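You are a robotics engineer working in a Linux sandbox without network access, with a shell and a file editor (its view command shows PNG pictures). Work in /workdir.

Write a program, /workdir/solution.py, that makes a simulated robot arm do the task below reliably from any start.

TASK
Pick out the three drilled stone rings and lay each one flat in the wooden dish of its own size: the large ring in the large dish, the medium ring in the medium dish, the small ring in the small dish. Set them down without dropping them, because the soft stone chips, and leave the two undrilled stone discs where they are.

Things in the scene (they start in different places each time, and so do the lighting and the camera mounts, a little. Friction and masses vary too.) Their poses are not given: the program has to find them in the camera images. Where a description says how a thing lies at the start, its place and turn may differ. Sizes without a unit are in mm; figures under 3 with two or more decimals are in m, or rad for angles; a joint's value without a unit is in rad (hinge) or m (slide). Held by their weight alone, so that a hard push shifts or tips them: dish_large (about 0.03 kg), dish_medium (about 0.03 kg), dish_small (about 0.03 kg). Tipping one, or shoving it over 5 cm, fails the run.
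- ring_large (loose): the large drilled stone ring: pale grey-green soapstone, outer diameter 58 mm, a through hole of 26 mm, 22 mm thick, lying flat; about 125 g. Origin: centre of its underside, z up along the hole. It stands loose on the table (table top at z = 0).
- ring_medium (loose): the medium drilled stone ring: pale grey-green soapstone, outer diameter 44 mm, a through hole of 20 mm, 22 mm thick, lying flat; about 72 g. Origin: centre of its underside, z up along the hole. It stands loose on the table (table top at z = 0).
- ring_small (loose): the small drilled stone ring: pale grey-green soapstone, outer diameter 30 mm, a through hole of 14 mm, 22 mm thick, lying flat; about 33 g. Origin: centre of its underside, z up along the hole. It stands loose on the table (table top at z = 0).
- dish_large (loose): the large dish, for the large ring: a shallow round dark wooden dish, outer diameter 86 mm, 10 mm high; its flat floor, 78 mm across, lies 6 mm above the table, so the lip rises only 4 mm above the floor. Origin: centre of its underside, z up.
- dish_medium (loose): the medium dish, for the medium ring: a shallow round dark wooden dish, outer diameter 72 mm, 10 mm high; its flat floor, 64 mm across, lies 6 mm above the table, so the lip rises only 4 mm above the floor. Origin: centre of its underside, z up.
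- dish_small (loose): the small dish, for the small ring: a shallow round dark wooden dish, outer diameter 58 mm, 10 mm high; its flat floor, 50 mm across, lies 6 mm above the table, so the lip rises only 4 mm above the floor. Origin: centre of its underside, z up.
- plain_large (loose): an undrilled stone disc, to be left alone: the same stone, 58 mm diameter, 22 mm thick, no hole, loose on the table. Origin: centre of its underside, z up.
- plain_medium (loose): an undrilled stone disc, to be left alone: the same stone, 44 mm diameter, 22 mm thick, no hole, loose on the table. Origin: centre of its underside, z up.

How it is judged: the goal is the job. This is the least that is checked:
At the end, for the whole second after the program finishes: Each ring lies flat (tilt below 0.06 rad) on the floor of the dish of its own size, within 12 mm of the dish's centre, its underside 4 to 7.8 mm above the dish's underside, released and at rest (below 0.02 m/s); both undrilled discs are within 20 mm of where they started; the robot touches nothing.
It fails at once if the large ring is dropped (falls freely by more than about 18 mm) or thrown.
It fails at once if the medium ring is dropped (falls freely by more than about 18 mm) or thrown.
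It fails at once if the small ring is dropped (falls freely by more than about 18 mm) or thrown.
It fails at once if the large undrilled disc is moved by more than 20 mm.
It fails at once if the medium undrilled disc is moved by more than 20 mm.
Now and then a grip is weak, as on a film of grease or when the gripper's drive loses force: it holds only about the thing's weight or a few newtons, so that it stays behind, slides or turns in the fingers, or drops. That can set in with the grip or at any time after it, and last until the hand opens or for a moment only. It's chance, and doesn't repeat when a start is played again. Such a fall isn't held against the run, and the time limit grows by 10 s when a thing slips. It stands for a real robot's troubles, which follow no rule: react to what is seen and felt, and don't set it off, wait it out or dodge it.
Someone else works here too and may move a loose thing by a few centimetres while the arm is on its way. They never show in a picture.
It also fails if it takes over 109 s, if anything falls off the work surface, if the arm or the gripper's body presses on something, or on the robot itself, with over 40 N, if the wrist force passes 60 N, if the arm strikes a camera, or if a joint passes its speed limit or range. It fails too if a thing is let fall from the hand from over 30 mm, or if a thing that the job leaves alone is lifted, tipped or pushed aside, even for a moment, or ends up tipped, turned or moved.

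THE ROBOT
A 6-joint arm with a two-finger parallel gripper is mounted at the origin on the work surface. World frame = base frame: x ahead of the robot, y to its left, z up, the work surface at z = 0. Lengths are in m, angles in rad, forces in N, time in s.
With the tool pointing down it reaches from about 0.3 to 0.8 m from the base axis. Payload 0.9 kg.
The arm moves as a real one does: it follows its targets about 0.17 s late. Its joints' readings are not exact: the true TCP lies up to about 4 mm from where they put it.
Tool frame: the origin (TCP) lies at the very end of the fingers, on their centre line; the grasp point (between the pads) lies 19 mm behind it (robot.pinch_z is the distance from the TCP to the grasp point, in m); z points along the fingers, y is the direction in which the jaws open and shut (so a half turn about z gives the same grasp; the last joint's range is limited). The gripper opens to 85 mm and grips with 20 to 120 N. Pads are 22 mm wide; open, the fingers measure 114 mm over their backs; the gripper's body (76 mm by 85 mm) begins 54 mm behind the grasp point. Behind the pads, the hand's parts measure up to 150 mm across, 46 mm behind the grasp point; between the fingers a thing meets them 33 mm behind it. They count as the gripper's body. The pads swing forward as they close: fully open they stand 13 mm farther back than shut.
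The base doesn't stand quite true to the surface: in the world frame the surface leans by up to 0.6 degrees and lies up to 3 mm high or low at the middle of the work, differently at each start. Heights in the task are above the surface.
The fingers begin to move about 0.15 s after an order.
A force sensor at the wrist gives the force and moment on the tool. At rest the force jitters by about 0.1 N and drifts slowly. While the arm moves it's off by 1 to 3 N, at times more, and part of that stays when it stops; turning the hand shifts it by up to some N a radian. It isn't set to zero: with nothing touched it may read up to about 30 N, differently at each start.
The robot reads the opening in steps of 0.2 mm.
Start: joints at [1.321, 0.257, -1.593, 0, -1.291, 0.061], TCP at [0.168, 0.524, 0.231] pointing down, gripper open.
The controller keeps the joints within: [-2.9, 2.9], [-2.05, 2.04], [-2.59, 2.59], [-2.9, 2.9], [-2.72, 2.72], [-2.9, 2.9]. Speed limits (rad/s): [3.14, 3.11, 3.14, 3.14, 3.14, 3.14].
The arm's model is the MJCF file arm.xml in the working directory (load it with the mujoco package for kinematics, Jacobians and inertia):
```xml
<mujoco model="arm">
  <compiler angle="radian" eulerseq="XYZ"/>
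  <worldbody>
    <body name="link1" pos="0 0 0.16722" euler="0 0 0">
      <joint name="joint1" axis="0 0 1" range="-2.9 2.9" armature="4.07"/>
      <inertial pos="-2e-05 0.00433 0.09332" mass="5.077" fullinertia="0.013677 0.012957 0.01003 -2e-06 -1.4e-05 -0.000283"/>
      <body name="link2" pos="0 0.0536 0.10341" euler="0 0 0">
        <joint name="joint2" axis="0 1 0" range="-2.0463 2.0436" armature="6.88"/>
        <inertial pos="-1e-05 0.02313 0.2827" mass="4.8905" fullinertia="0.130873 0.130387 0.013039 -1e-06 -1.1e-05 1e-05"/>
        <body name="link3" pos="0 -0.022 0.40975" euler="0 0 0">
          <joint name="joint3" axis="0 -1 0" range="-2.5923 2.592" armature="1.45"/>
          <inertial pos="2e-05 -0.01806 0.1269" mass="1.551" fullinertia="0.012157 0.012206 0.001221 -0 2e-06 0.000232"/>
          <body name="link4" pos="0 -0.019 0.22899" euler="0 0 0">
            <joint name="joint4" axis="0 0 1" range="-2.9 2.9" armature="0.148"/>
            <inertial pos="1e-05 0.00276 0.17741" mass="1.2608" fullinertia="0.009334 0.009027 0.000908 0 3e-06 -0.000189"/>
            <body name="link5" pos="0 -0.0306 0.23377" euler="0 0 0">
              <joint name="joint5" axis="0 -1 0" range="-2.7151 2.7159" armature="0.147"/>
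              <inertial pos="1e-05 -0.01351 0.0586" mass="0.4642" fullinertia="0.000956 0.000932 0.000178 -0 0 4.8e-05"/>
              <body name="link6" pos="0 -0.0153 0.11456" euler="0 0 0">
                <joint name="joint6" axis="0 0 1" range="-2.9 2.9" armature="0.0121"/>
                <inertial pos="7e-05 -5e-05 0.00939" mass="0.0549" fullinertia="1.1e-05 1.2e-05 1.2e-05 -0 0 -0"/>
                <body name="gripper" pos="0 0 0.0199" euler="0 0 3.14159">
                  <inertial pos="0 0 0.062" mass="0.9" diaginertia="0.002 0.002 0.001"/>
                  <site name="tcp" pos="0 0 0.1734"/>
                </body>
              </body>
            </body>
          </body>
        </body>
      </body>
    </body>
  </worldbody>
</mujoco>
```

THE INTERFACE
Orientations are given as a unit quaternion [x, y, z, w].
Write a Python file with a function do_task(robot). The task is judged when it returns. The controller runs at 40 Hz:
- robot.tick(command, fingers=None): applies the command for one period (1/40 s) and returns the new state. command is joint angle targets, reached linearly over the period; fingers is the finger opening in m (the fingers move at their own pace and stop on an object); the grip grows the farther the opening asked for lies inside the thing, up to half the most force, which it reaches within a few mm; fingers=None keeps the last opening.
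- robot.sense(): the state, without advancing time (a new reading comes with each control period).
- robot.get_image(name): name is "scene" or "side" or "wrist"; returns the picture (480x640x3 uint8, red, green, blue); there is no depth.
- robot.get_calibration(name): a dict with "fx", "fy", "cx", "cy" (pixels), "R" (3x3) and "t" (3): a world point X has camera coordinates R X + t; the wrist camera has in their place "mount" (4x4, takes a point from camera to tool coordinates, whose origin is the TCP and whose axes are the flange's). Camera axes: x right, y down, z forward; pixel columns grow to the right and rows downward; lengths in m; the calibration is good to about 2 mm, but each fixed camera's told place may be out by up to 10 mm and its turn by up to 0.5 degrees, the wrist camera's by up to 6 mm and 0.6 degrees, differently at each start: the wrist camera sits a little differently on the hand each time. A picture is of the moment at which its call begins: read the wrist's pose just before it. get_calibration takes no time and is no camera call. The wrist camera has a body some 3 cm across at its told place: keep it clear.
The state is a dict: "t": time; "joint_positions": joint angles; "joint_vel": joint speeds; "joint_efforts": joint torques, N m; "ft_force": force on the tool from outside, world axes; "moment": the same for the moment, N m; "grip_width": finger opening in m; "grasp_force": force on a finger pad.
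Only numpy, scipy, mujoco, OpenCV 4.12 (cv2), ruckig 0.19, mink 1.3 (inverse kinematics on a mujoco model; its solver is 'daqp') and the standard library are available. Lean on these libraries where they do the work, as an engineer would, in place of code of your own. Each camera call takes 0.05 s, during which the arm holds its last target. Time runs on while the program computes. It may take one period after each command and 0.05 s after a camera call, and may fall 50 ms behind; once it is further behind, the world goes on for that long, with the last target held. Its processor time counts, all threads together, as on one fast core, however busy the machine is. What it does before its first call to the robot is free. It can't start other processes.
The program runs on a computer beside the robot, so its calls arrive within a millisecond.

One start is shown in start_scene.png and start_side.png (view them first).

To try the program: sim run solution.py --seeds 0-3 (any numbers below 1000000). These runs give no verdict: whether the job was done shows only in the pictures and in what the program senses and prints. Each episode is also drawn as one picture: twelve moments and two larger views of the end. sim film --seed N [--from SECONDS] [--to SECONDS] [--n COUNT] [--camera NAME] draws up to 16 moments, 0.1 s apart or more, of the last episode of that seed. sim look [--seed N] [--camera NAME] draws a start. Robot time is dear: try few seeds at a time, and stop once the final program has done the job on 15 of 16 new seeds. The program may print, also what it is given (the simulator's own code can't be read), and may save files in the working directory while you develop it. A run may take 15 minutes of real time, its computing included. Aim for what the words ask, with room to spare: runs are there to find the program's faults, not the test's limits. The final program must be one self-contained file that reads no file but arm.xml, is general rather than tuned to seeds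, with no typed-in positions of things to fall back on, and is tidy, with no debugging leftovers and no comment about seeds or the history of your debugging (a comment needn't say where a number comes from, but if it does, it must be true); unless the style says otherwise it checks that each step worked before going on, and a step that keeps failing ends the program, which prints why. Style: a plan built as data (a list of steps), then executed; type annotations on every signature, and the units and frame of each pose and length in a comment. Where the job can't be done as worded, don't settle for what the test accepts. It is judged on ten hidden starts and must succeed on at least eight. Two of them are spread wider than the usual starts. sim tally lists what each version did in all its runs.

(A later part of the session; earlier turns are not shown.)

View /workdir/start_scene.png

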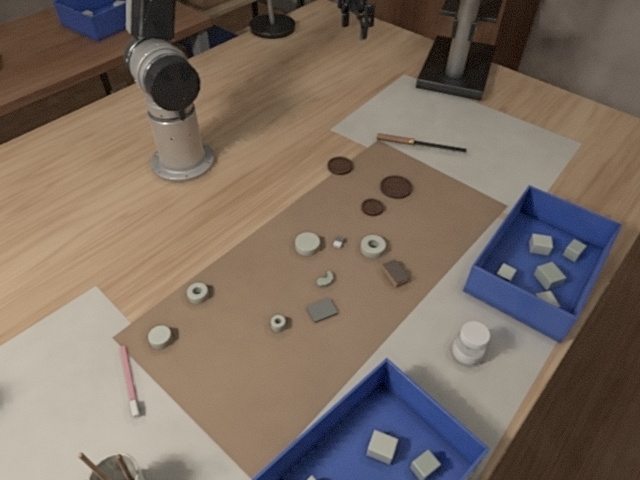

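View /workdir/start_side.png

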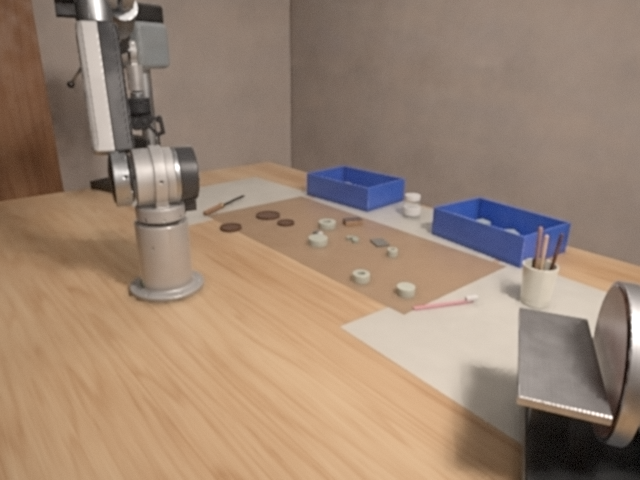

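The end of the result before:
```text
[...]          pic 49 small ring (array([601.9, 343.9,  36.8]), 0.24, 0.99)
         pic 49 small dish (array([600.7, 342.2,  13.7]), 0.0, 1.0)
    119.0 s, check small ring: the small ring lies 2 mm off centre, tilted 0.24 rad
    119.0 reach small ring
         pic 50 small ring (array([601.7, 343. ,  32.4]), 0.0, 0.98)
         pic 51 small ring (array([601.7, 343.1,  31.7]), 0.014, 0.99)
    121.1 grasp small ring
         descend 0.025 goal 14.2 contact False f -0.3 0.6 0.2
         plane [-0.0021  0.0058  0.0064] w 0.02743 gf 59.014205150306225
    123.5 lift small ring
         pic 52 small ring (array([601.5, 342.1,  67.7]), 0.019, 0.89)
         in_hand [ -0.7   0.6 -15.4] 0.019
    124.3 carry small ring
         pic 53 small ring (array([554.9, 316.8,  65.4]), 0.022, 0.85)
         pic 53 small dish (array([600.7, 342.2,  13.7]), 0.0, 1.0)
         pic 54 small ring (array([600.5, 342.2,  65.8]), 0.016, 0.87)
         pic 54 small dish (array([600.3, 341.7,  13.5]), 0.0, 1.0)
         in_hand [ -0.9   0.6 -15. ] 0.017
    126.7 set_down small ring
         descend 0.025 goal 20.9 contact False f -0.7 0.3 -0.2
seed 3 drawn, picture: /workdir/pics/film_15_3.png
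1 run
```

```bash
cd /workdir; python - <<'E'
exec(open('dev/ed.py').read())
span("    def find_ring(self","    def find_dish(",'''    def find_ring(self, picture: Picture, ring: Shape, reach: float) -> Array | None:
        """Pose of a loose ring within reach (m) of its last place, flat or leaning on something."""
        guess = self.on_table(ring, self.where[ring])
        flat = picture.find(ring, [guess, raised(guess, 0.007)], (reach, reach), (0.004, 0.01))
        if flat and (flat.support > 0.93 or apart(flat.pose, self.where[DISH_OF[ring]]) < SEATED):
            return flat.pose  # in the middle of its dish a ring has nothing to lean on
        centre = raised(self.on_table(ring, flat.pose) if flat else guess, 0.008)
        leaning = [centre @ pose((0.0, 0.0, 0.0), axis) for axis in circle(0.35, count=6)]
        other = picture.find(ring, [raised(guess, 0.02), *leaning], (reach, reach), (0.010, 0.3))
        best = other if other and (not flat or other.support > flat.support + 0.05) else flat
        return best.pose if best else None

''')
rep("        return sighting and sighting.pose\n","        return sighting.pose if sighting else None\n")
span("        for _ in range(2):\n            top = self.where[ring]","    def lower_fingers",'''        for _ in range(3):
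            top = self.where[ring]
            lean = np.cross((0.0, 0.0, 1.0), top[:3, 2]) * (tilt(top) > LEANING)  # rad, world frame
            hover = pose(top[:3, 3], lean) @ hand_pose((0.0, 0.0, HOVER), self.grasp_yaw(ring))
            self.arm.move(hover, CARRY_SPEED)
            picture = self.picture()
            sighting = picture.find(ring, [top], (0.05, 0.05), (0.002, 0.1))
            found = sighting.pose if sighting else self.find_ring(picture, ring, 0.05)
            if found is None:
                raise StepFailed(f"the {ring.name} is no longer under the hand")
            self.where[ring] = found
            if apart(found, top) > JAW_GAP:
                raise StepFailed(f"the {ring.name} has moved")
            if apart(found, top) < STILL and tilt(np.linalg.inv(hover) @ found) < 1.5 * LEANING:
                return
        raise StepFailed(f"the looks at the {ring.name} do not agree")

''')
rep('"""The pose moved up along world z by height (m)."""','"""The pose moved by height (m) along the z axis of its parent frame."""')
span("        across, outward = np.meshgrid","        finger = np.column","""        across, outward = np.meshgrid(np.arange(-0.020, 0.021, 0.002), np.arange(0.006, 0.080 - ring.outer, 0.002))
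        weight = np.minimum(np.interp(abs(across), (0.012, 0.021), (1.0, 0.0)),
                            np.interp(outward, (0.022, 0.034), (1.0, 0.02))).ravel()
""")
save()
E
python - <<'E'
import sys,glob; sys.path.insert(0,'dev')
from show import *
for k in glob.glob('dev/rec/*.pkl'):
  D=pickle.load(open(k,'rb'));r=[];w=[];sv={}
  for f in D['finds']:
    if f[5] is None: continue
    sh=SH[f[1]];P=pic(D,f[0])
    if f[0]<4: sv[f[1]]=sv.get(f[1],0)+1
    if sh in RINGS:
      c=P.values(P.image,f[5],np.linspace(sh.hole+.002,sh.outer-.002,6));r.append(np.percentile((c[:,0]-c[:,1])/(c[:,0]+c[:,1]+1),85))
    elif sh in DISHES:
      a,b=(P.values(P.wood,raised(f[5],-.005),[sh.outer+x]) for x in(-.005,.006));w.append(np.median(a)-np.median(b))
  print(k,np.round([np.median(r),max(r)],3),np.round([np.median(w),min(w)]),list(sv.values()))
E
sed -n '1,330p' solution.py
```

```bash
cd /workdir; sed -n '330,720p' solution.py
```

```bash
cd /workdir; sed -n '720,1100p' solution.py; awk 'length>120{print FILENAME":"FNR}' solution.py
```

```text
dev/rec/386610.pkl [0.005 0.017] [88. 80.] [4, 3, 3, 2, 3, 2, 2, 2]
dev/rec/11.pkl [0.002 0.048] [88. 76.] [3, 3, 3, 3, 3, 3, 2, 2]
dev/rec/390291.pkl [0.001 0.009] [85. 78.] [3, 2, 3, 2, 2, 2, 2, 1]
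dev/rec/391745.pkl [0.007 0.012] [95. 87.] [3, 3, 2, 3, 3, 3, 2, 2]
dev/rec/370004.pkl [0.002 0.015] [87. 69.] [3, 2, 3, 3, 3, 3, 2, 2]
dev/rec/396491.pkl [0.003 0.008] [94. 62.] [3, 3, 3, 3, 3, 2, 2, 1]
dev/rec/405988.pkl [0.007 0.015] [69. 43.] [3, 2, 3, 3, 3, 2, 2, 2]
dev/rec/403520.pkl [0.007 0.017] [86. 69.] [3, 3, 3, 2, 3, 2, 2, 2]
dev/rec/382891.pkl [0.006 0.014] [91. 74.] [2, 3, 2, 3, 3, 2, 2, 2]
"""Lay three drilled stone rings in the wooden dishes of their own sizes.

The wrist camera finds rings and dishes by fitting their known circular edges; its mount and the
lie of the table are calibrated from the same sightings. Rings are set down by feel.

Units are m, rad, s and N. A pose is a 4x4 matrix, in the world frame unless noted otherwise.
The pose of a ring, disc or dish is the centre of its TOP face, z up along its axis.
"""
from __future__ import annotations

from collections import Counter, deque
from contextlib import suppress
from dataclasses import dataclass
from functools import cache
from itertools import chain
from typing import Any, Callable, Iterator, Sequence

import cv2
import mink
import mujoco
import numpy as np
import ruckig
from scipy.optimize import least_squares
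from scipy.spatial.transform import Rotation

Array = np.ndarray

cv2.setNumThreads(1)


# ------------------------------------------------------------------------------ things, settings

@dataclass(frozen=True)
class Shape:
    """A round thing of known size."""
    name: str
    outer: float   # m, outer radius
    hole: float    # m, radius of the through hole, 0 if there is none
    height: float  # m

    @property
    def rims(self) -> list[float]:
        """Apparent radii (m) of the top face's edges; those of stone are faceted and chamfered."""
        if self in DISHES:
            return [self.outer]
        return [0.988 * self.outer - 0.0003, *([1.035 * self.hole] if self.hole else [])]


RINGS = (Shape("large ring", 0.029, 0.013, 0.022),
         Shape("medium ring", 0.022, 0.010, 0.022),
         Shape("small ring", 0.015, 0.007, 0.022))
DISHES = (Shape("large dish", 0.043, 0.0, 0.010),
          Shape("medium dish", 0.036, 0.0, 0.010),
          Shape("small dish", 0.029, 0.0, 0.010))
DISCS = (Shape("large disc", 0.029, 0.0, 0.022),
         Shape("medium disc", 0.022, 0.0, 0.022))
DISH_OF = dict(zip(RINGS, DISHES))
LIP = 0.004              # m, height of a dish's lip above its floor

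PERIOD = 1 / 40          # s, control period
FULL_OPENING = 0.085     # m, between the pads
JAW_GAP = 0.009          # m, between each pad and the ring on the way down
SQUEEZE = 0.010          # m, by which the ordered opening lies inside the ring
GRIP_DEPTH = 0.017       # m, fingertips below the ring's top face; keeps them above a dish's lip
HOVER = 0.015            # m, TCP above a ring's top face for the last look
CARRY_HEIGHT = 0.040     # m, underside of a carried ring above the table
LOOK_HEIGHT = 0.090      # m, TCP above the table for a close look and for travel with an empty hand
LOOK_AHEAD = 0.045       # m, along tool x, from the TCP to a thing looked at
MIN_REACH = 0.29         # m, TCP from the base axis
MAX_REACH = 0.72         # m, the same, for detours and places to put a ring aside
TRAVEL_SPEED = 0.50      # m/s
CARRY_SPEED = 0.25       # m/s
NEAR_SPEED = 0.025       # m/s, on the way down between things, where a bump is possible
FEEL_SPEED = 0.008       # m/s, while waiting for contact
TURN_SPEED = 1.8         # rad/s
CONTACT_FORCE = 2.2      # N, upward, that counts as contact when feeling
BUMP_FORCE = 5.0         # N, upward, that stops a faster descent
MAX_HEIGHT_ERROR = 0.012  # m, largest believable gap between the table as seen and as felt
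MIN_GRIP_FORCE = 15.0    # N, on a pad, for a grip to count
MIN_SUPPORT = 0.75       # share of a thing's visible outline that must lie on picture edges
HELD_SUPPORT = 0.65      # the same for a ring in the hand, which is shaded by the fingers
STILL = 0.003            # m, two looks that agree this well show that a thing has stayed put
SEATED = 0.007           # m, largest accepted offset of a ring from the centre of its dish
LEANING = 0.12           # rad, tilt above which a ring counts as leaning on something
MAX_SLIDE = 0.006        # m, a held ring may slide down in the fingers before it is gripped afresh
MAX_TURN = 0.25          # rad, the same for turning
MAX_TRIES = 5            # failures of one step that end the program

# Survey stations as (distance from the base axis in m, bearing in rad) of the TCP, world frame.
SURVEY_HEIGHT = 0.30     # m, TCP, world z
SURVEY = ((0.50, 0.72), (0.50, 0.26), (0.50, -0.20), (0.50, -0.66))
WIDER_SURVEY = ((0.38, -0.80), (0.36, 0.0), (0.38, 0.80), (0.62, 0.60), (0.63, 0.0), (0.62, -0.60))

DOWN = np.diag([1.0, -1.0, -1.0])  # tool axes in the world frame, pointing down with no turn


class StepFailed(Exception):
    """A step's check came out wrong; the message says how."""


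# -------------------------------------------------------------------------------------- geometry

def pose(position: Sequence[float], rotvec: Sequence[float] = (0.0, 0.0, 0.0)) -> Array:
    """Pose from a position (m) and a rotation vector (rad), both in the parent frame."""
    result = np.eye(4)
    result[:3, :3] = cv2.Rodrigues(np.array(rotvec, float))[0]
    result[:3, 3] = position
    return result


def hand_pose(position: Sequence[float], yaw: float) -> Array:
    """Tool pose pointing down at a world position (m), tool x turned by yaw (rad) from world x."""
    result = pose(position, (0.0, 0.0, yaw))
    result[:3, :3] = result[:3, :3] @ DOWN
    return result


def raised(frame: Array, height: float) -> Array:
    """The pose moved by height (m) along the z axis of its parent frame."""
    return pose((0.0, 0.0, height)) @ frame


def transform(frame: Array, points: Array) -> Array:
    """Points (m) given in a frame, expressed in that frame's parent."""
    return points @ frame[:3, :3].T + frame[:3, 3]


def bearing(frame: Array) -> float:
    """Angle (rad) of a pose's position about the base axis."""
    return float(np.arctan2(frame[1, 3], frame[0, 3]))


def tilt(frame: Array) -> float:
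    """Angle (rad) between a pose's z axis and the vertical."""
    return float(np.arccos(min(1.0, abs(frame[2, 2]))))


def apart(first: Array, second: Array) -> float:
    """Horizontal distance (m) between two poses."""
    return float(np.linalg.norm(first[:2, 3] - second[:2, 3]))


def circle(radius: float, z: float = 0.0, count: int = 64) -> Array:
    """Points (m) of a circle about the local z axis."""
    angle = np.linspace(0.0, 2 * np.pi, count, endpoint=False)
    return np.column_stack([radius * np.cos(angle), radius * np.sin(angle), np.full(count, z)])


def tip_setback(opening: float) -> float:
    """How far (m, along tool z) the fingertips stand behind the TCP at an opening (m).

    The pads swing on links, which puts them 13 mm farther back when fully open.
    """
    link, shut_offset = 0.0575, 0.0055  # m, link length and its sideways lean when shut
    return float(np.sqrt(link**2 - shut_offset**2) - np.sqrt(link**2 - (opening / 2 - shut_offset)**2))


def hand_hulls(opening: float) -> list[Array]:
    """Convex point sets (m, tool frame) that cover the hand at an opening (m)."""
    def slab(half_x: float, y0: float, y1: float, z: float) -> list[tuple[float, float, float]]:
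        return [(x, y, z) for x in (-half_x, half_x) for y in (y0, y1)]

    tip, gap = -tip_setback(opening), opening / 2
    hulls = [slab(0.020, -0.075, 0.075, -0.082) + slab(0.020, -0.075, 0.075, -0.095)]
    for side in (-1.0, 1.0):
        pad = side * (gap - 0.001), side * (gap + 0.010)
        hulls.append(slab(0.012, *pad, tip) + slab(0.012, *pad, tip - 0.040))
        hulls.append(slab(0.014, side * gap, side * (gap + 0.035), tip - 0.040)
                     + slab(0.019, side * 0.008, side * 0.075, -0.090))
    return [np.array(hull) for hull in hulls]


# ------------------------------------------------------------------------------------------- arm

class Arm:
    """Smooth tool motions, guarded descents and the fingers."""

    def __init__(self, robot: Any) -> None:
        self.robot = robot
        self.model = mujoco.MjModel.from_xml_path("arm.xml")
        self.data = mujoco.MjData(self.model)
        self.task = mink.FrameTask("tcp", "site", position_cost=1.0, orientation_cost=0.3)
        self.limits = [mink.ConfigurationLimit(self.model, min_distance_from_limits=0.03)]
        self.solver = mink.Configuration(self.model)
        self.state = robot.sense()
        self.solver.update(np.array(self.state["joint_positions"]))
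        self.target = self.tool()  # tool pose last commanded

    def forward(self, joints: Array) -> Array:
        """Tool pose at joint angles (rad)."""
        self.data.qpos[:] = joints
        mujoco.mj_kinematics(self.model, self.data)
        site = self.data.site("tcp")
        result = pose(site.xpos)
        result[:3, :3] = site.xmat.reshape(3, 3)
        return result

    def tool(self) -> Array:
        """Tool pose by the latest joint readings."""
        return self.forward(self.state["joint_positions"])

    def command(self, target: Array, opening: float | None = None) -> None:
        """Send the tool toward a nearby pose for one period, and the fingers toward an opening (m)."""
        self.task.set_target(mink.SE3.from_matrix(target))
        start = self.solver.q
        for _ in range(2):
            velocity = mink.solve_ik(self.solver, [self.task], PERIOD, "daqp", 1e-6, limits=self.limits)
            self.solver.integrate_inplace(velocity, PERIOD)
        step, largest = self.solver.q - start, 2.6 * PERIOD  # rad
        self.solver.update(start + step * largest / max(largest, np.abs(step).max()))
        self.target = target
        self.state = self.robot.tick(self.solver.q, opening)

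    def settle(self) -> None:
        """Hold the target until the arm has caught up with it."""
        for _ in range(40):
            self.command(self.target)
            lag = np.abs(self.solver.q - self.state["joint_positions"]).max()  # rad
            if lag < 0.002 and np.abs(self.state["joint_vel"]).max() < 0.015:
                return

    def path(self, goal: Array, bulge: float = 0.0) -> Callable[[float], Array]:
        """Tool pose as a function of progress 0..1 from the current target to a goal.

        The path sweeps round the base axis, bowed to its left by bulge (m) at the middle.
        """
        def polar(frame: Array) -> Array:
            turn = hand_pose((0.0, 0.0, 0.0), bearing(frame))[:3, :3]
            relative = Rotation.from_matrix(turn.T @ frame[:3, :3]).as_rotvec()
            return np.r_[np.hypot(*frame[:2, 3]), bearing(frame), frame[2, 3], relative]

        first, last = polar(self.target), polar(goal)
        chord = goal[:2, 3] - self.target[:2, 3]
        bow = 4 * bulge * np.array([-chord[1], chord[0]]) / max(np.linalg.norm(chord), 1e-9)

        def at(progress: float) -> Array:
            radius, angle, z, *relative = first + progress * (last - first)
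            xy = radius * np.array([np.cos(angle), np.sin(angle)]) + bow * progress * (1 - progress)
            return hand_pose((*xy, z), angle) @ pose((0.0, 0.0, 0.0), relative)

        return at

    def stream(self, goal: Array, speed: float, bulge: float = 0.0) -> Iterator[Array]:
        """One tool pose per period, jerk limited, up to a speed (m/s)."""
        at = self.path(goal, bulge)
        knots = np.array([at(progress) for progress in np.linspace(0.0, 1.0, 9)])
        length = np.linalg.norm(np.diff(knots[:, :3, 3], axis=0), axis=1).sum() + 1e-6
        turns = Rotation.from_matrix(knots[:, :3, :3])
        angle = (turns[:-1].inv() * turns[1:]).magnitude().sum() + 1e-6
        request = ruckig.InputParameter(1)
        request.current_position, request.target_position = [0.0], [1.0]
        request.max_velocity = [min(speed / length, TURN_SPEED / angle, 50.0)]
        request.max_acceleration = [min((0.3 + 2.5 * speed) / length, 6.0 / angle, 200.0)]
        request.max_jerk = [8.0 * request.max_acceleration[0]]
        trajectory = ruckig.Trajectory(1)
        ruckig.Ruckig(1).calculate(request, trajectory)
        for t in np.arange(PERIOD, trajectory.duration, PERIOD):
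            yield at(trajectory.at_time(t)[0][0])
        yield goal

    def move(self, goal: Array, speed: float = TRAVEL_SPEED) -> None:
        """Move the tool to a pose; it arrives a little after this returns."""
        for target in self.stream(goal, speed):
            self.command(target)

    def brake(self, stride: Array) -> None:
        """Come smoothly to rest from a motion of stride (m per period, world frame)."""
        for share in np.linspace(0.8, 0.0, 5):
            self.command(pose(share * stride) @ self.target)

    def rise_to(self, z: float) -> None:
        """Move straight up until the TCP is at least at world height z (m)."""
        if z > self.target[2, 3] + 0.001:
            self.move(raised(self.target, z - self.target[2, 3]), CARRY_SPEED)

    def descend(self, goal: Array, speed: float, limit: float, held: Shape | None = None) -> Array | None:
        """Move to a lower pose, stopping if something pushes up by over limit (N).

        Returns the tool pose at contact, or None if the way was free. Fails if a held ring is lost.
        """
        forces = deque([self.state["ft_force"][2]], maxlen=16)
        for target in chain(self.stream(goal, speed), [goal] * 7):
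            self.command(target)
            if held and not self.holds(held):
                self.command(self.tool())
                raise StepFailed(f"the {held.name} slipped out of the hand")
            if self.state["ft_force"][2] - np.median(forces) > limit:
                contact = self.tool()
                for relief in (0.15 * speed, 0.15 * speed, 0.0003):  # m, brakes the lagging arm
                    self.command(raised(contact, relief))
                return contact
            forces.append(self.state["ft_force"][2])
        return None

    def open_to(self, opening: float) -> None:
        """Open the fingers to an opening (m) and wait for them."""
        for _ in range(40):
            self.command(self.target, opening)
            if self.state["grip_width"] > opening - 0.001:
                return

    def close_on(self, ring: Shape) -> Array:
        """Close gently on a ring; returns the tool pose at which the pads took hold.

        The tool creeps up meanwhile: closing pads swing down and would press the ring on the table.
        """
        ramp = 2 * ring.outer + np.linspace(0.002, -SQUEEZE, 16)  # m, openings
        gripped = self.tool()
        for opening in np.pad(ramp, (5, 8), mode="edge"):
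            if self.state["grasp_force"] < MIN_GRIP_FORCE:
                gripped = self.tool()
            self.command(raised(self.target, 0.007 * PERIOD), float(opening))
        return gripped

    def holds(self, ring: Shape) -> bool:
        """Whether the closed fingers are being kept apart by the ring."""
        return abs(self.state["grip_width"] - 2 * ring.outer) < SQUEEZE / 2

    def grips_firmly(self, ring: Shape) -> bool:
        """Whether the ring is held with enough force to be carried."""
        return self.holds(ring) and self.state["grasp_force"] > MIN_GRIP_FORCE


# ---------------------------------------------------------------------------------------- vision

@dataclass(frozen=True)
class Sighting:
    """A shape fitted to one picture."""
    shape: Shape
    pose: Array     # world frame
```

```text
    pose: Array     # world frame
    support: float  # share of the visible outline that lies on picture edges


@cache
def circle_kernels(radius: float) -> tuple[Array, Array, Array]:
    """Filters for a circle of a radius in cells: two for its doubled normal angle, one plain."""
    half = int(radius + 4)
    y, x = np.mgrid[-half:half + 1, -half:half + 1]
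    weight = np.exp(-0.5 * ((np.hypot(x, y) - radius) / 0.8)**2)
    weight = (weight / weight.sum()).astype(np.float32)
    doubled = 2 * np.arctan2(y, x).astype(np.float32)
    return weight * np.cos(doubled), weight * np.sin(doubled), weight


def gradient_moments(image: Array) -> tuple[Array, Array, Array]:
    """Per pixel, the channel-averaged products xx, yy and xy of an image's gradient."""
    dx, dy = (cv2.Sobel(image, -1, *order, scale=1 / 8) for order in ((1, 0), (0, 1)))
    channels = np.atleast_3d(image).shape[2]
    mean = np.full((1, channels), 1 / channels)
    return cv2.transform(dx * dx, mean), cv2.transform(dy * dy, mean), cv2.transform(dx * dy, mean)


def dark_wood(image: Array) -> Array:
    """Per pixel, 0..100 for how much redder its hue is than the table's; blind to shadows."""
    hue = cv2.transform(np.log(image + 4.0), np.array([[1.0, -2.0, 1.0]]))
    excess = cv2.GaussianBlur(hue, (0, 0), 0.7) - np.median(hue[:len(hue) // 2:4, ::4]) - 0.01
    return 100.0 * np.tanh(np.maximum(excess, 0.0) / 0.07)


def sample(image: Array, pixels: Array) -> Array:
    """Interpolated values at an (n, m, 2) array of pixel coordinates; 0 outside the picture."""
    return cv2.remap(image, pixels.astype(np.float32), None, cv2.INTER_LINEAR)


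def nearby_edges(image: Array, pixels: Array, normals: Array, span: float) -> tuple[Array, Array]:
    """For each pixel, the offset along its normal to the best edge within span (both in lengths
    of the normal), and whether that edge is distinct and runs square to the normal."""
    steps = np.arange(-span - 1.0, span + 1.01, 0.5)
    line = pixels[:, None] + steps[:, None] * normals[:, None]
    side = 0.5 * normals[:, None, ::-1] * (1.0, -1.0)
    left, right = (np.atleast_3d(sample(image, line + shift)) for shift in (side, -side))
    profile = (left + right) / 2
    across = np.sqrt(np.mean((profile[:, 2:] - profile[:, :-2])**2, axis=2))
    along = np.sqrt(np.mean((left - right)[:, 1:-1]**2, axis=2))
    before, middle, after = across[:, :-2], across[:, 1:-1], across[:, 2:]
    merit = np.sqrt(middle) * np.exp(-(steps[2:-2] / span)**2) * ((middle >= before) & (middle > after))
    pick = np.arange(len(pixels)), merit.argmax(axis=1)
    bend = np.maximum(2 * middle[pick] - before[pick] - after[pick], 1e-6)
    offsets = steps[2:-2][pick[1]] + np.clip(0.25 * (after[pick] - before[pick]) / bend, -0.5, 0.5)
    good = (merit[pick] > 0) & (middle[pick] > 1.5) & (along[:, 1:-1][pick] < 0.45 * middle[pick])
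    return offsets, good


class Picture:
    """One wrist camera picture, with the camera's pose and a mask of what the hand hides."""

    def __init__(self, image: Array, intrinsics: Array, tool: Array, mount: Array, opening: float) -> None:
        self.image = cv2.GaussianBlur(image.astype(np.float32), (0, 0), 0.7)
        self.wood = dark_wood(self.image)
        self.intrinsics = intrinsics
        self.tool = tool
        self.camera = tool @ mount
        self.projection = intrinsics @ np.linalg.inv(self.camera)[:3]
        self.clear = np.zeros(image.shape[:2], np.uint8)
        self.clear[3:-3, 3:-3] = 255
        for hull in hand_hulls(opening):
            self.hide(transform(tool, hull))

    def project(self, points: Array) -> Array:
        """Pixel coordinates of world points (m)."""
        scaled = points @ self.projection[:, :3].T + self.projection[:, 3]
        return scaled[..., :2] / scaled[..., 2:]

    def hide(self, points: Array) -> None:
        """Mask the convex hull of world points (m)."""
        cv2.fillConvexPoly(self.clear, cv2.convexHull(self.project(points).astype(np.int32)), 0)

    def hide_shape(self, shape: Shape, top: Array) -> None:
        """Mask a thing that stands at a pose, with a margin."""
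        radius = shape.outer + 0.0015  # m
        self.hide(transform(top, np.vstack([circle(radius), circle(radius, -shape.height)])))

    def shows(self, points: Array) -> Array:
        """Which world points (m) fall in the unmasked part of the picture."""
        return sample(self.clear, self.project(points)[None])[0] == 255

    def layer(self, shape: Shape) -> Array:
        """The image in which a shape's outline shows best."""
        return self.wood if shape in DISHES else self.image

    def rectify(self, image: Array, corner: Array, cell: float, size: tuple[int, int]) -> tuple[Array, Array]:
        """An image and the mask resampled on the xy plane of a pose: size in cells, cell in m."""
        homography = self.projection @ corner[:, [0, 1, 3]] @ np.diag([cell, cell, 1.0])
        flags = cv2.INTER_LINEAR | cv2.WARP_INVERSE_MAP
        return (cv2.warpPerspective(image, homography, size, flags=flags),
                cv2.warpPerspective(self.clear, homography, size, flags=flags) == 255)

    def candidates(self, shape: Shape, plane: Array, reach: tuple[float, float]) -> list[Array]:
        """Likely poses of a shape in the xy plane of a pose, within reach (m) along its x and y."""
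        cell = max(0.001, abs(self.camera[2, 3] - plane[2, 3]) / self.intrinsics[0, 0] * 1.15)  # m
        half = np.ceil((np.array(reach) + shape.outer) / cell).astype(int) + 3
        corner = plane @ pose((*(-half * cell), 0.0))
        image, clear = self.rectify(self.layer(shape), corner, cell, tuple(2 * half + 1))
        xx, yy, xy = gradient_moments(image)
        gain = clear / (xx + yy + np.float32(2.5**2))
        fields = ((xx - yy) * gain, 2 * xy * gain, clear.astype(np.float32))
        score = np.zeros_like(xx)
        for radius in shape.rims:
            kernels = circle_kernels(round(radius / cell, 1))
            cos, sin, seen = (cv2.filter2D(field, -1, kernel, borderType=cv2.BORDER_CONSTANT)
                              for field, kernel in zip(fields, kernels))
            score += (cos + sin) / np.maximum(np.sqrt(np.abs(seen)), 0.5) / len(shape.rims)
        peaks = np.argwhere((score > 0.3) & (score == cv2.dilate(score, np.ones((7, 7), np.uint8))))
        best = sorted(peaks, key=lambda peak: -score[tuple(peak)])[:3]
        return [corner @ pose((column * cell, row * cell, 0.0)) for row, column in best]

    def fit(self, shape: Shape, start: Array, slack: tuple[float, float]) -> Sighting | None:
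        """Fit a shape's edges; slack is the expected error of start in height (m) and tilt (rad)."""
        eye = transform(np.linalg.inv(start), self.camera[:3, 3])  # m, frame of start
        rims = np.vstack([circle(radius) for radius in shape.rims])
        foot = circle(shape.rims[0], -shape.height)
        wall = shape.height * (foot[:, :2] @ eye[:2] / shape.outer - shape.outer) / eye[2]  # m, width seen
        if shape in DISHES:
            points, main = np.where(wall[:, None] > 0, foot, rims), np.ones(len(rims), bool)
        else:
            points = np.vstack([rims, foot[wall > 0.004]])
            main = np.arange(len(points)) < len(rims)
        seen = self.shows(transform(start, points))
        if seen[main].mean() < 0.2:
            return None
        points, main = points[seen], main[seen]
        ahead = points + 0.01 * np.cross((0.0, 0.0, 1.0), points)
        prior = 1 / np.array([0.02, 0.02, slack[0], slack[1], slack[1]])

        def placed(change: Array) -> Array:
            return start @ pose(change[:3], (*change[3:], 0.0))

        grain = max(1.0, 0.0009 * self.intrinsics[0, 0] / np.linalg.norm(eye))  # px, unit of the edge search
        change = np.zeros(5)  # m, m, m, rad, rad in the frame of start
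        for span in (4.0, 3.0, 2.0, 2.0, 2.0):
            pixels = self.project(transform(placed(change), points))
            normals = (self.project(transform(placed(change), ahead)) - pixels)[:, ::-1] * (1.0, -1.0)
            normals /= np.linalg.norm(normals, axis=1, keepdims=True)
            offsets, good = nearby_edges(self.layer(shape), pixels, grain * normals, span)
            jacobian = np.column_stack([
                np.sum((self.project(transform(placed(change + nudge), points)) - pixels) * normals, axis=1)
                for nudge in 1e-5 * np.eye(5)]) / (1e-5 * grain)
            weights = good * np.where(main, 1.0, 0.3) / (1 + (offsets / (0.35 * span))**2)
            step = np.linalg.solve(jacobian.T * weights @ jacobian + np.diag(prior**2),
                                   jacobian.T @ (weights * offsets) - prior**2 * change)
            change += step
        hits = good & (np.abs(offsets - jacobian @ step) < 1.2)
        return Sighting(shape, placed(change), float(hits[main].mean()))

    def values(self, image: Array, top: Array, radii: Sequence[float]) -> Array:
        """An image's unmasked values on circles of the given radii (m) about a pose."""
        points = transform(top, np.vstack([circle(radius) for radius in radii]))
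        return sample(image, self.project(points)[None])[0][self.shows(points)]

    def looks_right(self, sighting: Sighting) -> bool:
        """Whether the material fits: dark wood that ends at the outline, or plain grey-green stone."""
        shape, top = sighting.shape, sighting.pose
        if shape in DISHES:
            inside, outside = (self.values(self.wood, raised(top, -shape.height / 2), [shape.outer + step])
                               for step in (-0.005, 0.006))
            return bool(min(len(inside), len(outside)) >= 8 and np.median(inside) > np.median(outside) + 15)
        colours = self.values(self.image, top, np.linspace(shape.hole + 0.002, shape.outer - 0.002, 6))
        if len(colours) < 16:
            return False
        redness = (colours[:, 0] - colours[:, 1]) / (colours[:, 0] + colours[:, 1] + 1.0)
        darkest, brightest = np.percentile(colours[:, 1], (5, 95))
        return bool(np.percentile(redness, 85) < 0.04 and (shape.hole or darkest > 0.75 * brightest))

    def find(self, shape: Shape, planes: Sequence[Array], reach: tuple[float, float],
             slack: tuple[float, float], needed: float = MIN_SUPPORT) -> Sighting | None:
        """The best sighting with the needed support near any of the poses; see candidates and fit."""
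        fits = [self.fit(shape, start, slack)
                for plane in planes for start in self.candidates(shape, plane, reach)]
        sound = [fit for fit in fits if fit and fit.support >= needed and self.looks_right(fit)]
        return max(sound, key=lambda fit: fit.support, default=None)


class ClutterMap:
    """Where the table shows the edges of things, from the latest picture of each place."""
    CELL = 0.002                   # m
    CORNER = (0.10, -0.80, 0.012)  # m, world position of the first cell
    SIZE = (420, 800)              # cells along world x and y

    def __init__(self) -> None:
        self.cost = np.full(self.SIZE[::-1], 0.1, np.float32)

    def update(self, picture: Picture) -> None:
        """Take in a picture. Colour edges weigh more than brightness edges, which shadows have too."""
        image, clear = picture.rectify(picture.image, pose(self.CORNER), self.CELL, self.SIZE)
        features = cv2.transform(np.log(image + 8.0), np.array([[0.3, 0.4, 0.3], [6, -6, 0], [0, 4, -4]]))
        xx, yy, _ = gradient_moments(features)
        strength = np.clip((np.sqrt(xx + yy) - 0.02) / 0.06, 0.0, 1.0)
        clear = cv2.erode(clear.astype(np.uint8), np.ones((5, 5), np.uint8)) > 0
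        self.cost[clear] = strength[clear]

    def erase(self, centre: Array, radius: float) -> None:
        """Mark the table as free within a radius (m) of a pose."""
        column, row = (centre[:2, 3] - self.CORNER[:2]) / self.CELL
        cv2.circle(self.cost, (round(column), round(row)), round(radius / self.CELL), 0.0, cv2.FILLED)

    def at(self, points: Array) -> Array:
        """Cost 0..1 under each of an (n, m, 3) array of world points (m)."""
        return sample(self.cost, (points[..., :2] - self.CORNER[:2]) / self.CELL)


@dataclass(frozen=True)
class Calibration:
    """The wrist camera's mount and the table's plane."""
    mount: Array  # camera pose in the tool frame
    plane: Array  # table height (m) at the base axis, and its slopes along world x and y

    def table(self, frame: Array) -> float:
        """World z (m) of the table under a pose."""
        return float(self.plane @ (1.0, frame[0, 3], frame[1, 3]))


def adjust(told_mount: Array, guesses: dict[Shape, Array],
           views: Sequence[tuple[Picture, Sighting]]) -> tuple[Calibration, Array]:
    """Bundle adjustment of mount, table plane and the things' places over many sightings.

    Returns the calibration and, for each sighting, how far (m) it lies off the line of sight.
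    """
    shapes = list(dict.fromkeys(sighting.shape for _, sighting in views))
    index = np.array([shapes.index(sighting.shape) for _, sighting in views])
    heights = np.array([shape.height for shape in shapes])
    from_world = np.array([np.linalg.inv(picture.tool) for picture, _ in views])
    seen = np.array([transform(np.linalg.inv(picture.camera), sighting.pose[:3, 3])
                     for picture, sighting in views])  # m, camera frame
    places = np.array([guesses[shape][:2, 3] for shape in shapes])  # m, world frame
    spread = np.array([0.004, 0.004, 0.002, 0.006, 0.006, 0.006, 0.010, 0.010, 0.010])  # m and rad

    def unpack(x: Array) -> Calibration:
        change = x[:9] * spread
        return Calibration(pose(change[:3]) @ told_mount @ pose((0.0, 0.0, 0.0), change[3:6]), change[6:])

    def misses(x: Array) -> Array:
        calibration = unpack(x)
        xy = places + 0.01 * x[9:].reshape(-1, 2)
        z = calibration.plane[0] + xy @ calibration.plane[1:] + heights
        world = np.column_stack([xy, z, np.ones(len(z))])[index]
        local = np.einsum("nij,nj->ni", np.linalg.inv(calibration.mount) @ from_world, world)
        return local[:, :2] - seen[:, :2] * (local[:, 2] / seen[:, 2])[:, None]

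    def residuals(x: Array) -> Array:
        return np.r_[(misses(x) / (0.003 * seen[:, 2:])).ravel(), x[:9]]

    x = np.zeros(9 + places.size)
    for loss in ("soft_l1", "cauchy"):
        x = least_squares(residuals, x, loss=loss, f_scale=2.0, ftol=1e-4, max_nfev=30).x
    return unpack(x), np.linalg.norm(misses(x), axis=1)


# ----------------------------------------------------------------------------------------- steps

class Job:
    """What is known about the scene, and the steps that the plan is made of."""

    def __init__(self, robot: Any) -> None:
        self.robot = robot
        self.arm = Arm(robot)
        told = robot.get_calibration("wrist")
        self.intrinsics = np.array([[told["fx"], 0.0, told["cx"]], [0.0, told["fy"], told["cy"]], [0.0, 0.0, 1.0]])
        self.told_mount = np.array(told["mount"])  # camera pose in the tool frame
        self.calibration = Calibration(self.told_mount, np.zeros(3))
        self.clutter = ClutterMap()
        self.views: list[tuple[Picture, Sighting]] = []
        self.where: dict[Shape, Array] = {}        # last known pose of each thing
        self.in_hand: Array | None = None          # pose of the held ring in the tool frame
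        self.blocked: list[tuple[Shape, float]] = []  # hand yaws (rad) at which a finger met something

    # Looking

    def picture(self) -> Picture:
        """Let the arm come to rest and take a wrist picture."""
        self.arm.settle()
        state = self.robot.sense()
        image = self.robot.get_image("wrist")
        return Picture(image, self.intrinsics, self.arm.forward(state["joint_positions"]), self.calibration.mount,
                       state["grip_width"])

    def on_table(self, shape: Shape, place: Array) -> Array:
        """Pose of a thing lying flat on the table under a pose."""
        return pose((*place[:2, 3], self.calibration.table(place) + shape.height))

    def viewpoint(self, place: Array, turn: float = 0.0, ahead: float = LOOK_AHEAD,
                  height: float = LOOK_HEIGHT) -> Array:
        """Tool pose that has a place ahead (m) of the fingers, at a height (m) above the table.

        The hand faces away from the base, but for a turn (rad).
        """
        over = hand_pose((*place[:2, 3], self.calibration.table(place) + height), bearing(place) + turn)
        view = over @ pose((-ahead, 0.0, 0.0))
        view[:2, 3] *= max(1.0, MIN_REACH / np.hypot(*view[:2, 3]))
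        return view

    def travel(self, goal: Array) -> None:
        """Take the empty hand to a pose, open and clear of the things on the table."""
        self.arm.rise_to(self.calibration.table(self.arm.target) + 0.04)
        self.arm.command(self.arm.target, FULL_OPENING)
        self.arm.move(goal)

    def scan(self, stations: Sequence[tuple[float, float]], shapes: Sequence[Shape]) -> Iterator[tuple[Picture, Sighting]]:
        """Sightings of shapes from each survey station in turn."""
        for radius, angle in stations:
            self.travel(hand_pose((radius * np.cos(angle), radius * np.sin(angle), SURVEY_HEIGHT), angle))
            picture = self.picture()
            self.clutter.update(picture)
            middle = picture.tool @ pose((0.05, -0.02, 0.0))
            for shape in shapes:
                plane = self.on_table(shape, middle) @ pose((0.0, 0.0, 0.0), (0.0, 0.0, angle))
                sighting = picture.find(shape, [plane], (0.16, 0.33), (0.006, 0.005))
                if sighting and picture.shows(transform(sighting.pose, circle(shape.outer))).mean() > 0.8:
                    yield picture, sighting

    def find_ring(self, picture: Picture, ring: Shape, reach: float) -> Array | None:
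        """Pose of a loose ring within reach (m) of its last place, flat or leaning on something."""
        guess = self.on_table(ring, self.where[ring])
        flat = picture.find(ring, [guess, raised(guess, 0.007)], (reach, reach), (0.004, 0.01))
        if flat and (flat.support > 0.93 or apart(flat.pose, self.where[DISH_OF[ring]]) < SEATED):
            return flat.pose  # in the middle of its dish a ring has nothing to lean on
        centre = raised(self.on_table(ring, flat.pose) if flat else guess, 0.008)
        leaning = [centre @ pose((0.0, 0.0, 0.0), axis) for axis in circle(0.35, count=6)]
        other = picture.find(ring, [raised(guess, 0.02), *leaning], (reach, reach), (0.010, 0.3))
        best = other if other and (not flat or other.support > flat.support + 0.05) else flat
        return best.pose if best else None

    def find_dish(self, picture: Picture, dish: Shape, reach: float) -> Array | None:
        """Pose of a dish within reach (m) of where it was last seen."""
        sighting = picture.find(dish, [self.on_table(dish, self.where[dish])], (reach, reach), (0.0003, 0.003))
        return sighting.pose if sighting else None

    def look_at(self, shape: Shape, turn: float = 0.0, height: float = LOOK_HEIGHT,
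                reach: float = 0.07) -> Picture | None:
        """Look for a thing within reach (m) of its last place and note its pose; see viewpoint."""
        self.travel(self.viewpoint(self.where[shape], turn, height=height))
        picture = self.picture()
        self.clutter.update(picture)
        found = (self.find_ring if shape in RINGS else self.find_dish)(picture, shape, reach)
        if found is None:
            return None
        self.where[shape] = found
        return picture

    def locate(self, shape: Shape) -> Picture:
        """Bring a thing's pose up to date with a close look, searching for it if it is gone."""
        before = self.where[shape]
        picture = self.look_at(shape)
        if picture and apart(before, self.where[shape]) < 0.025:
            return picture
        if picture or self.look_at(shape, 1.0, 0.18, 0.15):
            if picture := self.look_at(shape) or self.look_at(shape, 1.0):
                return picture
        for _, sighting in self.scan(SURVEY + WIDER_SURVEY, [shape]):
            self.where[shape] = sighting.pose
            if picture := self.look_at(shape):
                return picture
        raise StepFailed(f"the {shape.name} cannot be found")

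    # Choosing

    def grasp_yaw(self, ring: Shape) -> float:
        """Hand yaw (rad, world frame) that leaves the fingers the most room beside a ring."""
        top = self.where[ring]
        yaws = bearing(top) + np.linspace(-np.pi / 2, np.pi / 2, 37)
        across, outward = np.meshgrid(np.arange(-0.020, 0.021, 0.002), np.arange(0.006, 0.080 - ring.outer, 0.002))
        weight = np.minimum(np.interp(abs(across), (0.012, 0.021), (1.0, 0.0)),
                            np.interp(outward, (0.022, 0.034), (1.0, 0.02))).ravel()
        finger = np.column_stack([across.ravel(), ring.outer + outward.ravel(), 0 * weight])  # m, tool frame
        both = np.vstack([finger, -finger])
        points = np.array([transform(hand_pose(top[:3, 3], yaw), both) for yaw in yaws])
        cost = np.maximum(self.clutter.at(points), self.covered(points, [ring, *self.bases(ring)]) * 3.0)
        cost = cost @ np.tile(weight, 2) / weight.sum() + 0.01 * np.abs(yaws - bearing(top))
        jaw_slope = np.abs(top[0, 2] * np.sin(yaws) - top[1, 2] * np.cos(yaws))
        cost += 10.0 * np.maximum(jaw_slope - 0.04, 0.0) * (tilt(top) > LEANING)
        for yaw in (yaw for shape, yaw in self.blocked if shape == ring):
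            cost += np.abs(np.sin(yaws - yaw)) < 0.4
        return float(yaws[np.argmin(cost)])

    def bases(self, ring: Shape) -> list[Shape]:
        """The things that a ring lies in or on."""
        return [shape for shape, top in self.where.items()
                if shape != ring and apart(top, self.where[ring]) < shape.outer]

    def covered(self, points: Array, ignored: Sequence[Shape]) -> Array:
        """Which world points (m) lie over a known thing other than the ignored ones."""
```

```text
        """Which world points (m) lie over a known thing other than the ignored ones."""
        return np.any([np.linalg.norm(points[..., :2] - top[:2, 3], axis=-1) < shape.outer + 0.002
                       for shape, top in self.where.items() if shape not in ignored], axis=0)

    def carry_bulge(self, ring: Shape, goal: Array) -> float:
        """Sideways bow (m) of the way to a goal that takes a ring over the fewest things."""
        def exposure(bulge: float) -> float:
            at = self.arm.path(goal, bulge)
            centres = np.array([at(progress)[:3, 3] for progress in np.linspace(0.0, 1.0, 40)])
            radii = np.hypot(centres[:, 0], centres[:, 1])
            if bulge and (radii.min() < MIN_REACH + 0.02 or radii.max() > MAX_REACH):
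                return np.inf
            points = centres[:, None] + np.vstack([circle(ring.outer + 0.008, count=16), circle(0.01, count=6)])
            length = np.linalg.norm(np.diff(centres, axis=0), axis=1).sum()
            return length * (0.05 + np.maximum(self.clutter.at(points), self.covered(points, [ring])).mean())

        return min(np.linspace(-0.2, 0.2, 21).round(3), key=exposure)

    def free_spot(self, ring: Shape) -> Array:
        """Pose of a ring lying on the nearest stretch of bare table."""
        steps = np.linspace(-0.12, 0.12, 17)
        shifts = np.array([(x, y, 0.0) for x in steps for y in steps])  # m, world frame
        centres = self.where[ring][:3, 3] + shifts
        points = centres[:, None] + np.vstack([circle(r, count=24) for r in np.linspace(0.005, ring.outer + 0.016, 8)])
        cost = np.maximum(self.clutter.at(points), 3.0 * self.covered(points, [ring])).mean(axis=1)
        radii = np.hypot(centres[:, 0], centres[:, 1])
        cost += 0.5 * np.linalg.norm(shifts, axis=1) + ((radii < MIN_REACH + 0.05) | (radii > MAX_REACH))
        return self.on_table(ring, pose(centres[np.argmin(cost)]))

    # Handling

    def carry_to(self, ring: Shape, goal: Array, bulge: float = 0.0) -> None:
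        """Move with a ring in the hand. If the grip fails, stop and put down what is still held."""
        for target in self.arm.stream(goal, CARRY_SPEED, bulge):
            stride = target[:3, 3] - self.arm.target[:3, 3]  # m per period, world frame
            self.arm.command(target)
            if not self.arm.grips_firmly(ring):
                self.arm.brake(stride)
                if not self.arm.holds(ring):
                    raise StepFailed(f"the {ring.name} slipped out of the hand")
                self.put_aside(ring)
                raise StepFailed(f"the grip on the {ring.name} went weak")
            self.where[ring] = self.arm.tool() @ self.in_hand

    def lower(self, ring: Shape, surface: float) -> float:
        """Lower the held ring onto a surface near world z (m); returns its underside's z at contact."""
        def gap(tool: Array) -> float:
            top = tool @ self.in_hand
            return top[2, 3] - ring.height * np.cos(tilt(top)) - ring.outer * np.sin(tilt(top)) - surface

        start = self.arm.target
        contact = None
        if gap(start) > 0.005:
            contact = self.arm.descend(raised(start, 0.004 - gap(start)), NEAR_SPEED, BUMP_FORCE, ring)
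        if contact is None:
            contact = self.arm.descend(raised(start, -0.006 - gap(start)), FEEL_SPEED, CONTACT_FORCE, ring)
        return surface + gap(self.arm.target if contact is None else contact)

    def release(self, ring: Shape) -> None:
        """Open the fingers a little and draw them straight up."""
        self.where[ring] = self.arm.tool() @ self.in_hand
        self.arm.open_to(2 * ring.outer + 0.005)
        self.in_hand = None
        self.arm.rise_to(self.where[ring][2, 3] + HOVER)

    def put_aside(self, ring: Shape) -> None:
        """Set the held ring down, to be picked up afresh: on bare table, or back where it lay."""
        self.where[ring] = self.arm.target @ self.in_hand
        surface = self.calibration.table(self.arm.target)
        if self.where[ring][2, 3] - ring.height - surface > CARRY_HEIGHT - 0.012:
            spot = self.free_spot(ring)
            self.arm.move(pose((*(spot - self.where[ring])[:2, 3], 0.0)) @ self.arm.target, CARRY_SPEED)
            self.where[ring], surface = spot, self.calibration.table(spot)
        self.arm.settle()
        self.lower(ring, surface)
        self.release(ring)

    def inspect_grip(self, ring: Shape) -> Picture:
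        """Look at the held ring and update its pose in the hand; if that fails it is put aside.

        Returns the picture, with the ring masked.
        """
        picture = self.picture()
        if not self.arm.holds(ring):
            raise StepFailed(f"the {ring.name} slipped out of the hand")
        expected = picture.tool @ self.in_hand
        turned = [expected @ pose((0.0, 0.0, -0.005), angle * expected[:3, :3].T @ picture.tool[:3, 1])
                  for angle in (-0.3, 0.0, 0.3)]
        slipped = [*turned, raised(expected, -0.011)]
        sighting = (picture.find(ring, [expected], (0.008, 0.005), (0.004, 0.15))
                    or picture.find(ring, [expected, *slipped], (0.010, 0.005), (0.004, 0.15), HELD_SUPPORT))
        if sighting is None:
            self.put_aside(ring)
            raise StepFailed(f"the {ring.name} is not seen lying in the fingers")
        self.in_hand = np.linalg.inv(picture.tool) @ sighting.pose
        picture.hide_shape(ring, sighting.pose)
        return picture

    def still_holds(self, rings: Sequence[Shape]) -> bool:
        """Whether one of the rings is still in the hand; forgets the grip if not."""
        if not any(self.arm.holds(ring) for ring in rings):
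            self.in_hand = None
        return self.in_hand is not None

    # Steps of the plan

    def survey(self) -> None:
        """Find every ring and dish from above."""
        self.views = list(self.scan(SURVEY, RINGS + DISHES + DISCS))
        for station in WIDER_SURVEY:
            missing = [shape for shape in RINGS + DISHES if all(seen.shape != shape for _, seen in self.views)]
            if missing:
                self.views += self.scan([station], missing)
        for _, sighting in sorted(self.views, key=lambda view: view[1].support):
            self.where[sighting.shape] = self.on_table(sighting.shape, sighting.pose)
        if missing := [shape.name for shape in RINGS + DISHES if shape not in self.where]:
            raise StepFailed(f"not found: {', '.join(missing)}")

    def calibrate(self) -> None:
        """Look at one group of things with the hand turned three ways, then adjust the camera."""
        stones = [disc for disc in DISCS if disc in self.where] or RINGS
        anchor = min(stones, key=lambda stone: sum(min(apart(self.where[stone], top), 0.25)
                                                   for top in self.where.values()))
        for turn, height in ((-1.4, 0.10), (0.0, 0.05), (1.4, 0.10)):
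            self.travel(self.viewpoint(self.where[anchor], turn, 0.02, height))
            picture = self.picture()
            for shape, top in self.where.items():
                if picture.shows(transform(top, circle(shape.outer))).mean() > 0.8:
                    if sighting := picture.find(shape, [top], (0.02, 0.02), (0.006, 0.005)):
                        self.views.append((picture, sighting))
        calibration, misses = adjust(self.told_mount, self.where, self.views)
        close_turns = {picture for (picture, _), miss in zip(self.views, misses)
                       if miss < 0.0015 and picture.tool[2, 3] < SURVEY_HEIGHT / 2}
        if len(close_turns) < 3:
            raise StepFailed("the close views of the things do not agree")
        self.calibration = calibration
        for (picture, sighting), miss in zip(self.views, misses):
            if miss < 0.003:
                seen = picture.tool @ calibration.mount @ np.linalg.inv(picture.camera) @ sighting.pose
                self.where[sighting.shape] = self.on_table(sighting.shape, seen)

    def reach(self, ring: Shape) -> None:
        """Bring the open fingers just above a ring, turned to where there is room for them."""
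        self.locate(ring)
        self.arm.command(self.arm.target, 2 * (ring.outer + JAW_GAP))
        for _ in range(3):
            top = self.where[ring]
            lean = np.cross((0.0, 0.0, 1.0), top[:3, 2]) * (tilt(top) > LEANING)  # rad, world frame
            hover = pose(top[:3, 3], lean) @ hand_pose((0.0, 0.0, HOVER), self.grasp_yaw(ring))
            self.arm.move(hover, CARRY_SPEED)
            picture = self.picture()
            sighting = picture.find(ring, [top], (0.05, 0.05), (0.002, 0.1))
            found = sighting.pose if sighting else self.find_ring(picture, ring, 0.05)
            if found is None:
                raise StepFailed(f"the {ring.name} is no longer under the hand")
            self.where[ring] = found
            if apart(found, top) > JAW_GAP:
                raise StepFailed(f"the {ring.name} has moved")
            if apart(found, top) < STILL and tilt(np.linalg.inv(hover) @ found) < 1.5 * LEANING:
                return
        raise StepFailed(f"the looks at the {ring.name} do not agree")

    def lower_fingers(self, ring: Shape, depth: float) -> None:
        """Lower the open fingers beside a ring until, once closed, they would end depth (m) below its top."""
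        goal = self.arm.target.copy()
        goal[:3, 3] = self.where[ring][:3, 3]
        goal = goal @ pose((0.0, 0.0, depth + tip_setback(2 * ring.outer)))
        if self.arm.descend(goal, NEAR_SPEED, BUMP_FORCE) is not None:
            self.blocked.append((ring, float(np.arctan2(goal[1, 0], goal[0, 0]))))
            raise StepFailed(f"a finger met something beside the {ring.name}")

    def feel_table(self, ring: Shape) -> None:
        """Touch the table beside a ring, to learn how high the camera sits above the fingertips."""
        self.lower_fingers(ring, 0.012)
        seen = self.where[ring][2, 3] - ring.height - tip_setback(self.arm.state["grip_width"])  # m, world z of TCP
        goal = raised(self.arm.target, seen - MAX_HEIGHT_ERROR - self.arm.target[2, 3])
        contact = self.arm.descend(goal, FEEL_SPEED, CONTACT_FORCE)
        if contact is None or contact[2, 3] > seen + MAX_HEIGHT_ERROR:
            raise StepFailed("the table was not felt where it was seen")
        error = contact[2, 3] - seen  # m
        self.calibration = Calibration(raised(self.calibration.mount, -error),
                                       self.calibration.plane + (error, 0.0, 0.0))
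        self.where = {shape: raised(top, error) for shape, top in self.where.items()}
        self.arm.rise_to(self.where[ring][2, 3] - 0.012)
        self.arm.settle()

    def grasp(self, ring: Shape) -> None:
        """Lower the fingers beside a ring and close them on it."""
        self.lower_fingers(ring, GRIP_DEPTH)
        gripped = self.arm.close_on(ring)
        if not self.arm.holds(ring):
            self.arm.open_to(2 * (ring.outer + JAW_GAP))
            raise StepFailed(f"the fingers did not close on the {ring.name}")
        self.in_hand = np.linalg.inv(gripped) @ self.where[ring]
        self.clutter.erase(self.where[ring], ring.outer + 0.012)

    def lift(self, ring: Shape) -> None:
        """Raise a ring to carrying height and see that it came along."""
        rise = self.calibration.table(self.arm.target) + CARRY_HEIGHT + ring.height - self.where[ring][2, 3]
        self.carry_to(ring, raised(self.arm.target, rise))
        gripped = self.in_hand
        self.inspect_grip(ring)
        if self.in_hand[2, 3] - gripped[2, 3] > MAX_SLIDE or tilt(self.in_hand) > MAX_TURN:
            self.put_aside(ring)
            raise StepFailed(f"the {ring.name} slid or turned in the fingers")

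    def carry(self, ring: Shape) -> None:
        """Take a ring to just above the centre of its dish."""
        dish = DISH_OF[ring]
        height = CARRY_HEIGHT + ring.height + self.in_hand[2, 3]  # m, TCP above the table
        beside = ring.outer + dish.outer + 0.008                  # m, leaves the whole dish in view
        for turn, ahead, reach in ((0.0, beside, 0.07), (0.8, beside + 0.03, 0.10)):
            view = self.viewpoint(self.where[dish], turn, ahead, height)
            self.carry_to(ring, view, self.carry_bulge(ring, view))
            found = self.find_dish(self.inspect_grip(ring), dish, reach)
            if found is not None:
                break
        else:
            self.put_aside(ring)
            self.locate(dish)
            raise StepFailed(f"the {dish.name} was not where it had been seen")
        steady, self.where[dish] = apart(found, self.where[dish]) < STILL / 2, found
        over = self.viewpoint(found, turn, 0.0, height)
        over[:2, 3] += found[:2, 3] - (over @ self.in_hand)[:2, 3]
        self.carry_to(ring, over)
        rim = self.find_dish(self.inspect_grip(ring), dish, 0.05)
        if rim is None and not steady:
            raise StepFailed(f"the {dish.name} is not seen under the ring")
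        if rim is not None and apart(rim, found) > STILL:
            self.where[dish] = rim
            raise StepFailed(f"the {dish.name} has moved")

    def set_down(self, ring: Shape) -> None:
        """Lower a ring until it rests on the floor of its dish, and let go."""
        dish_top = self.where[DISH_OF[ring]]
        foot = self.arm.target @ self.in_hand @ pose((0.0, 0.0, -ring.height))
        self.arm.move(pose((*(dish_top[:2, 3] - foot[:2, 3]), 0.0)) @ self.arm.target, NEAR_SPEED)
        floor, start = dish_top[2, 3] - LIP, self.arm.target
        if self.lower(ring, floor) > floor + 0.012:
            self.carry_to(ring, start)
            raise StepFailed(f"the {ring.name} met something above its dish")
        self.release(ring)

    def check(self, ring: Shape) -> None:
        """See that a ring lies flat in the middle of its dish."""
        dish = DISH_OF[ring]
        picture = self.locate(ring)
        top = self.where[ring]
        picture.hide_shape(ring, top)
        found = self.find_dish(picture, dish, 0.07)
        if found is None:
            self.locate(dish)
        else:
            self.where[dish] = found
        offset = apart(top, self.where[dish])
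        if offset > SEATED or tilt(top) > LEANING:
            raise StepFailed(f"the {ring.name} lies {1000 * offset:.0f} mm off centre, tilted {tilt(top):.2f} rad")

    def withdraw(self) -> None:
        """Leave the hand empty and well above everything."""
        for ring in RINGS:
            if self.in_hand is not None and self.arm.holds(ring):
                with suppress(StepFailed):
                    self.put_aside(ring)
        self.arm.rise_to(0.15)
        self.arm.settle()


# ------------------------------------------------------------------------------------------ plan

@dataclass(frozen=True)
class Step:
    """One entry of the plan: a method of Job and its arguments."""
    action: Callable[..., None]
    arguments: tuple[Shape, ...] = ()
    if_empty: tuple[Step, ...] = ()  # steps to repeat before another try, if the hand is empty
    if_held: tuple[Step, ...] = ()   # the same, if the ring is still held

    def __str__(self) -> str:
        return " ".join([self.action.__name__, *(shape.name for shape in self.arguments)])


def build_plan() -> list[Step]:
    """Survey, calibrate, move each ring, look the earlier ones over again, and withdraw."""
    survey = Step(Job.survey)
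    plan = [survey, Step(Job.calibrate, if_empty=(survey,))]
    checks = []
    for ring in RINGS:
        reach = Step(Job.reach, (ring,))
        grasp = Step(Job.grasp, (ring,), (reach,))
        lift = Step(Job.lift, (ring,), (reach, grasp))
        carry = Step(Job.carry, (ring,), (reach, grasp, lift))
        set_down = Step(Job.set_down, (ring,), (reach, grasp, lift, carry), (carry,))
        check = Step(Job.check, (ring,), (reach, grasp, lift, carry, set_down))
        feel = [Step(Job.feel_table, (ring,), (reach,))] if ring is RINGS[0] else []
        plan += [reach, *feel, grasp, lift, carry, set_down, check]
        checks.append(check)
    return [*plan, *reversed(checks[:-1]), Step(Job.withdraw)]


def execute(job: Job, plan: Sequence[Step]) -> None:
    """Run the steps in order; a failed one is tried again after its recovery steps."""
    todo = deque(plan)
    failures: Counter[str] = Counter()
    while todo:
        step = todo.popleft()
        try:
            step.action(job, *step.arguments)
        except StepFailed as reason:
            failures[str(step)] += 1
            print(f"{job.arm.state['t']:.1f} s, {step}: {reason}")
            recovery = step.if_held if job.still_holds(step.arguments) else step.if_empty
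            if failures[str(step)] >= MAX_TRIES:
                job.withdraw()
                print(f"Giving up: '{step}' failed {MAX_TRIES} times, last because {reason}.")
                return
            todo.extendleft(reversed([*recovery, step]))
    print(f"Done at {job.arm.state['t']:.1f} s: each ring was seen lying in its dish.")


def do_task(robot: Any) -> None:
    """Entry point."""
    execute(Job(robot), build_plan())
solution.py:637
```

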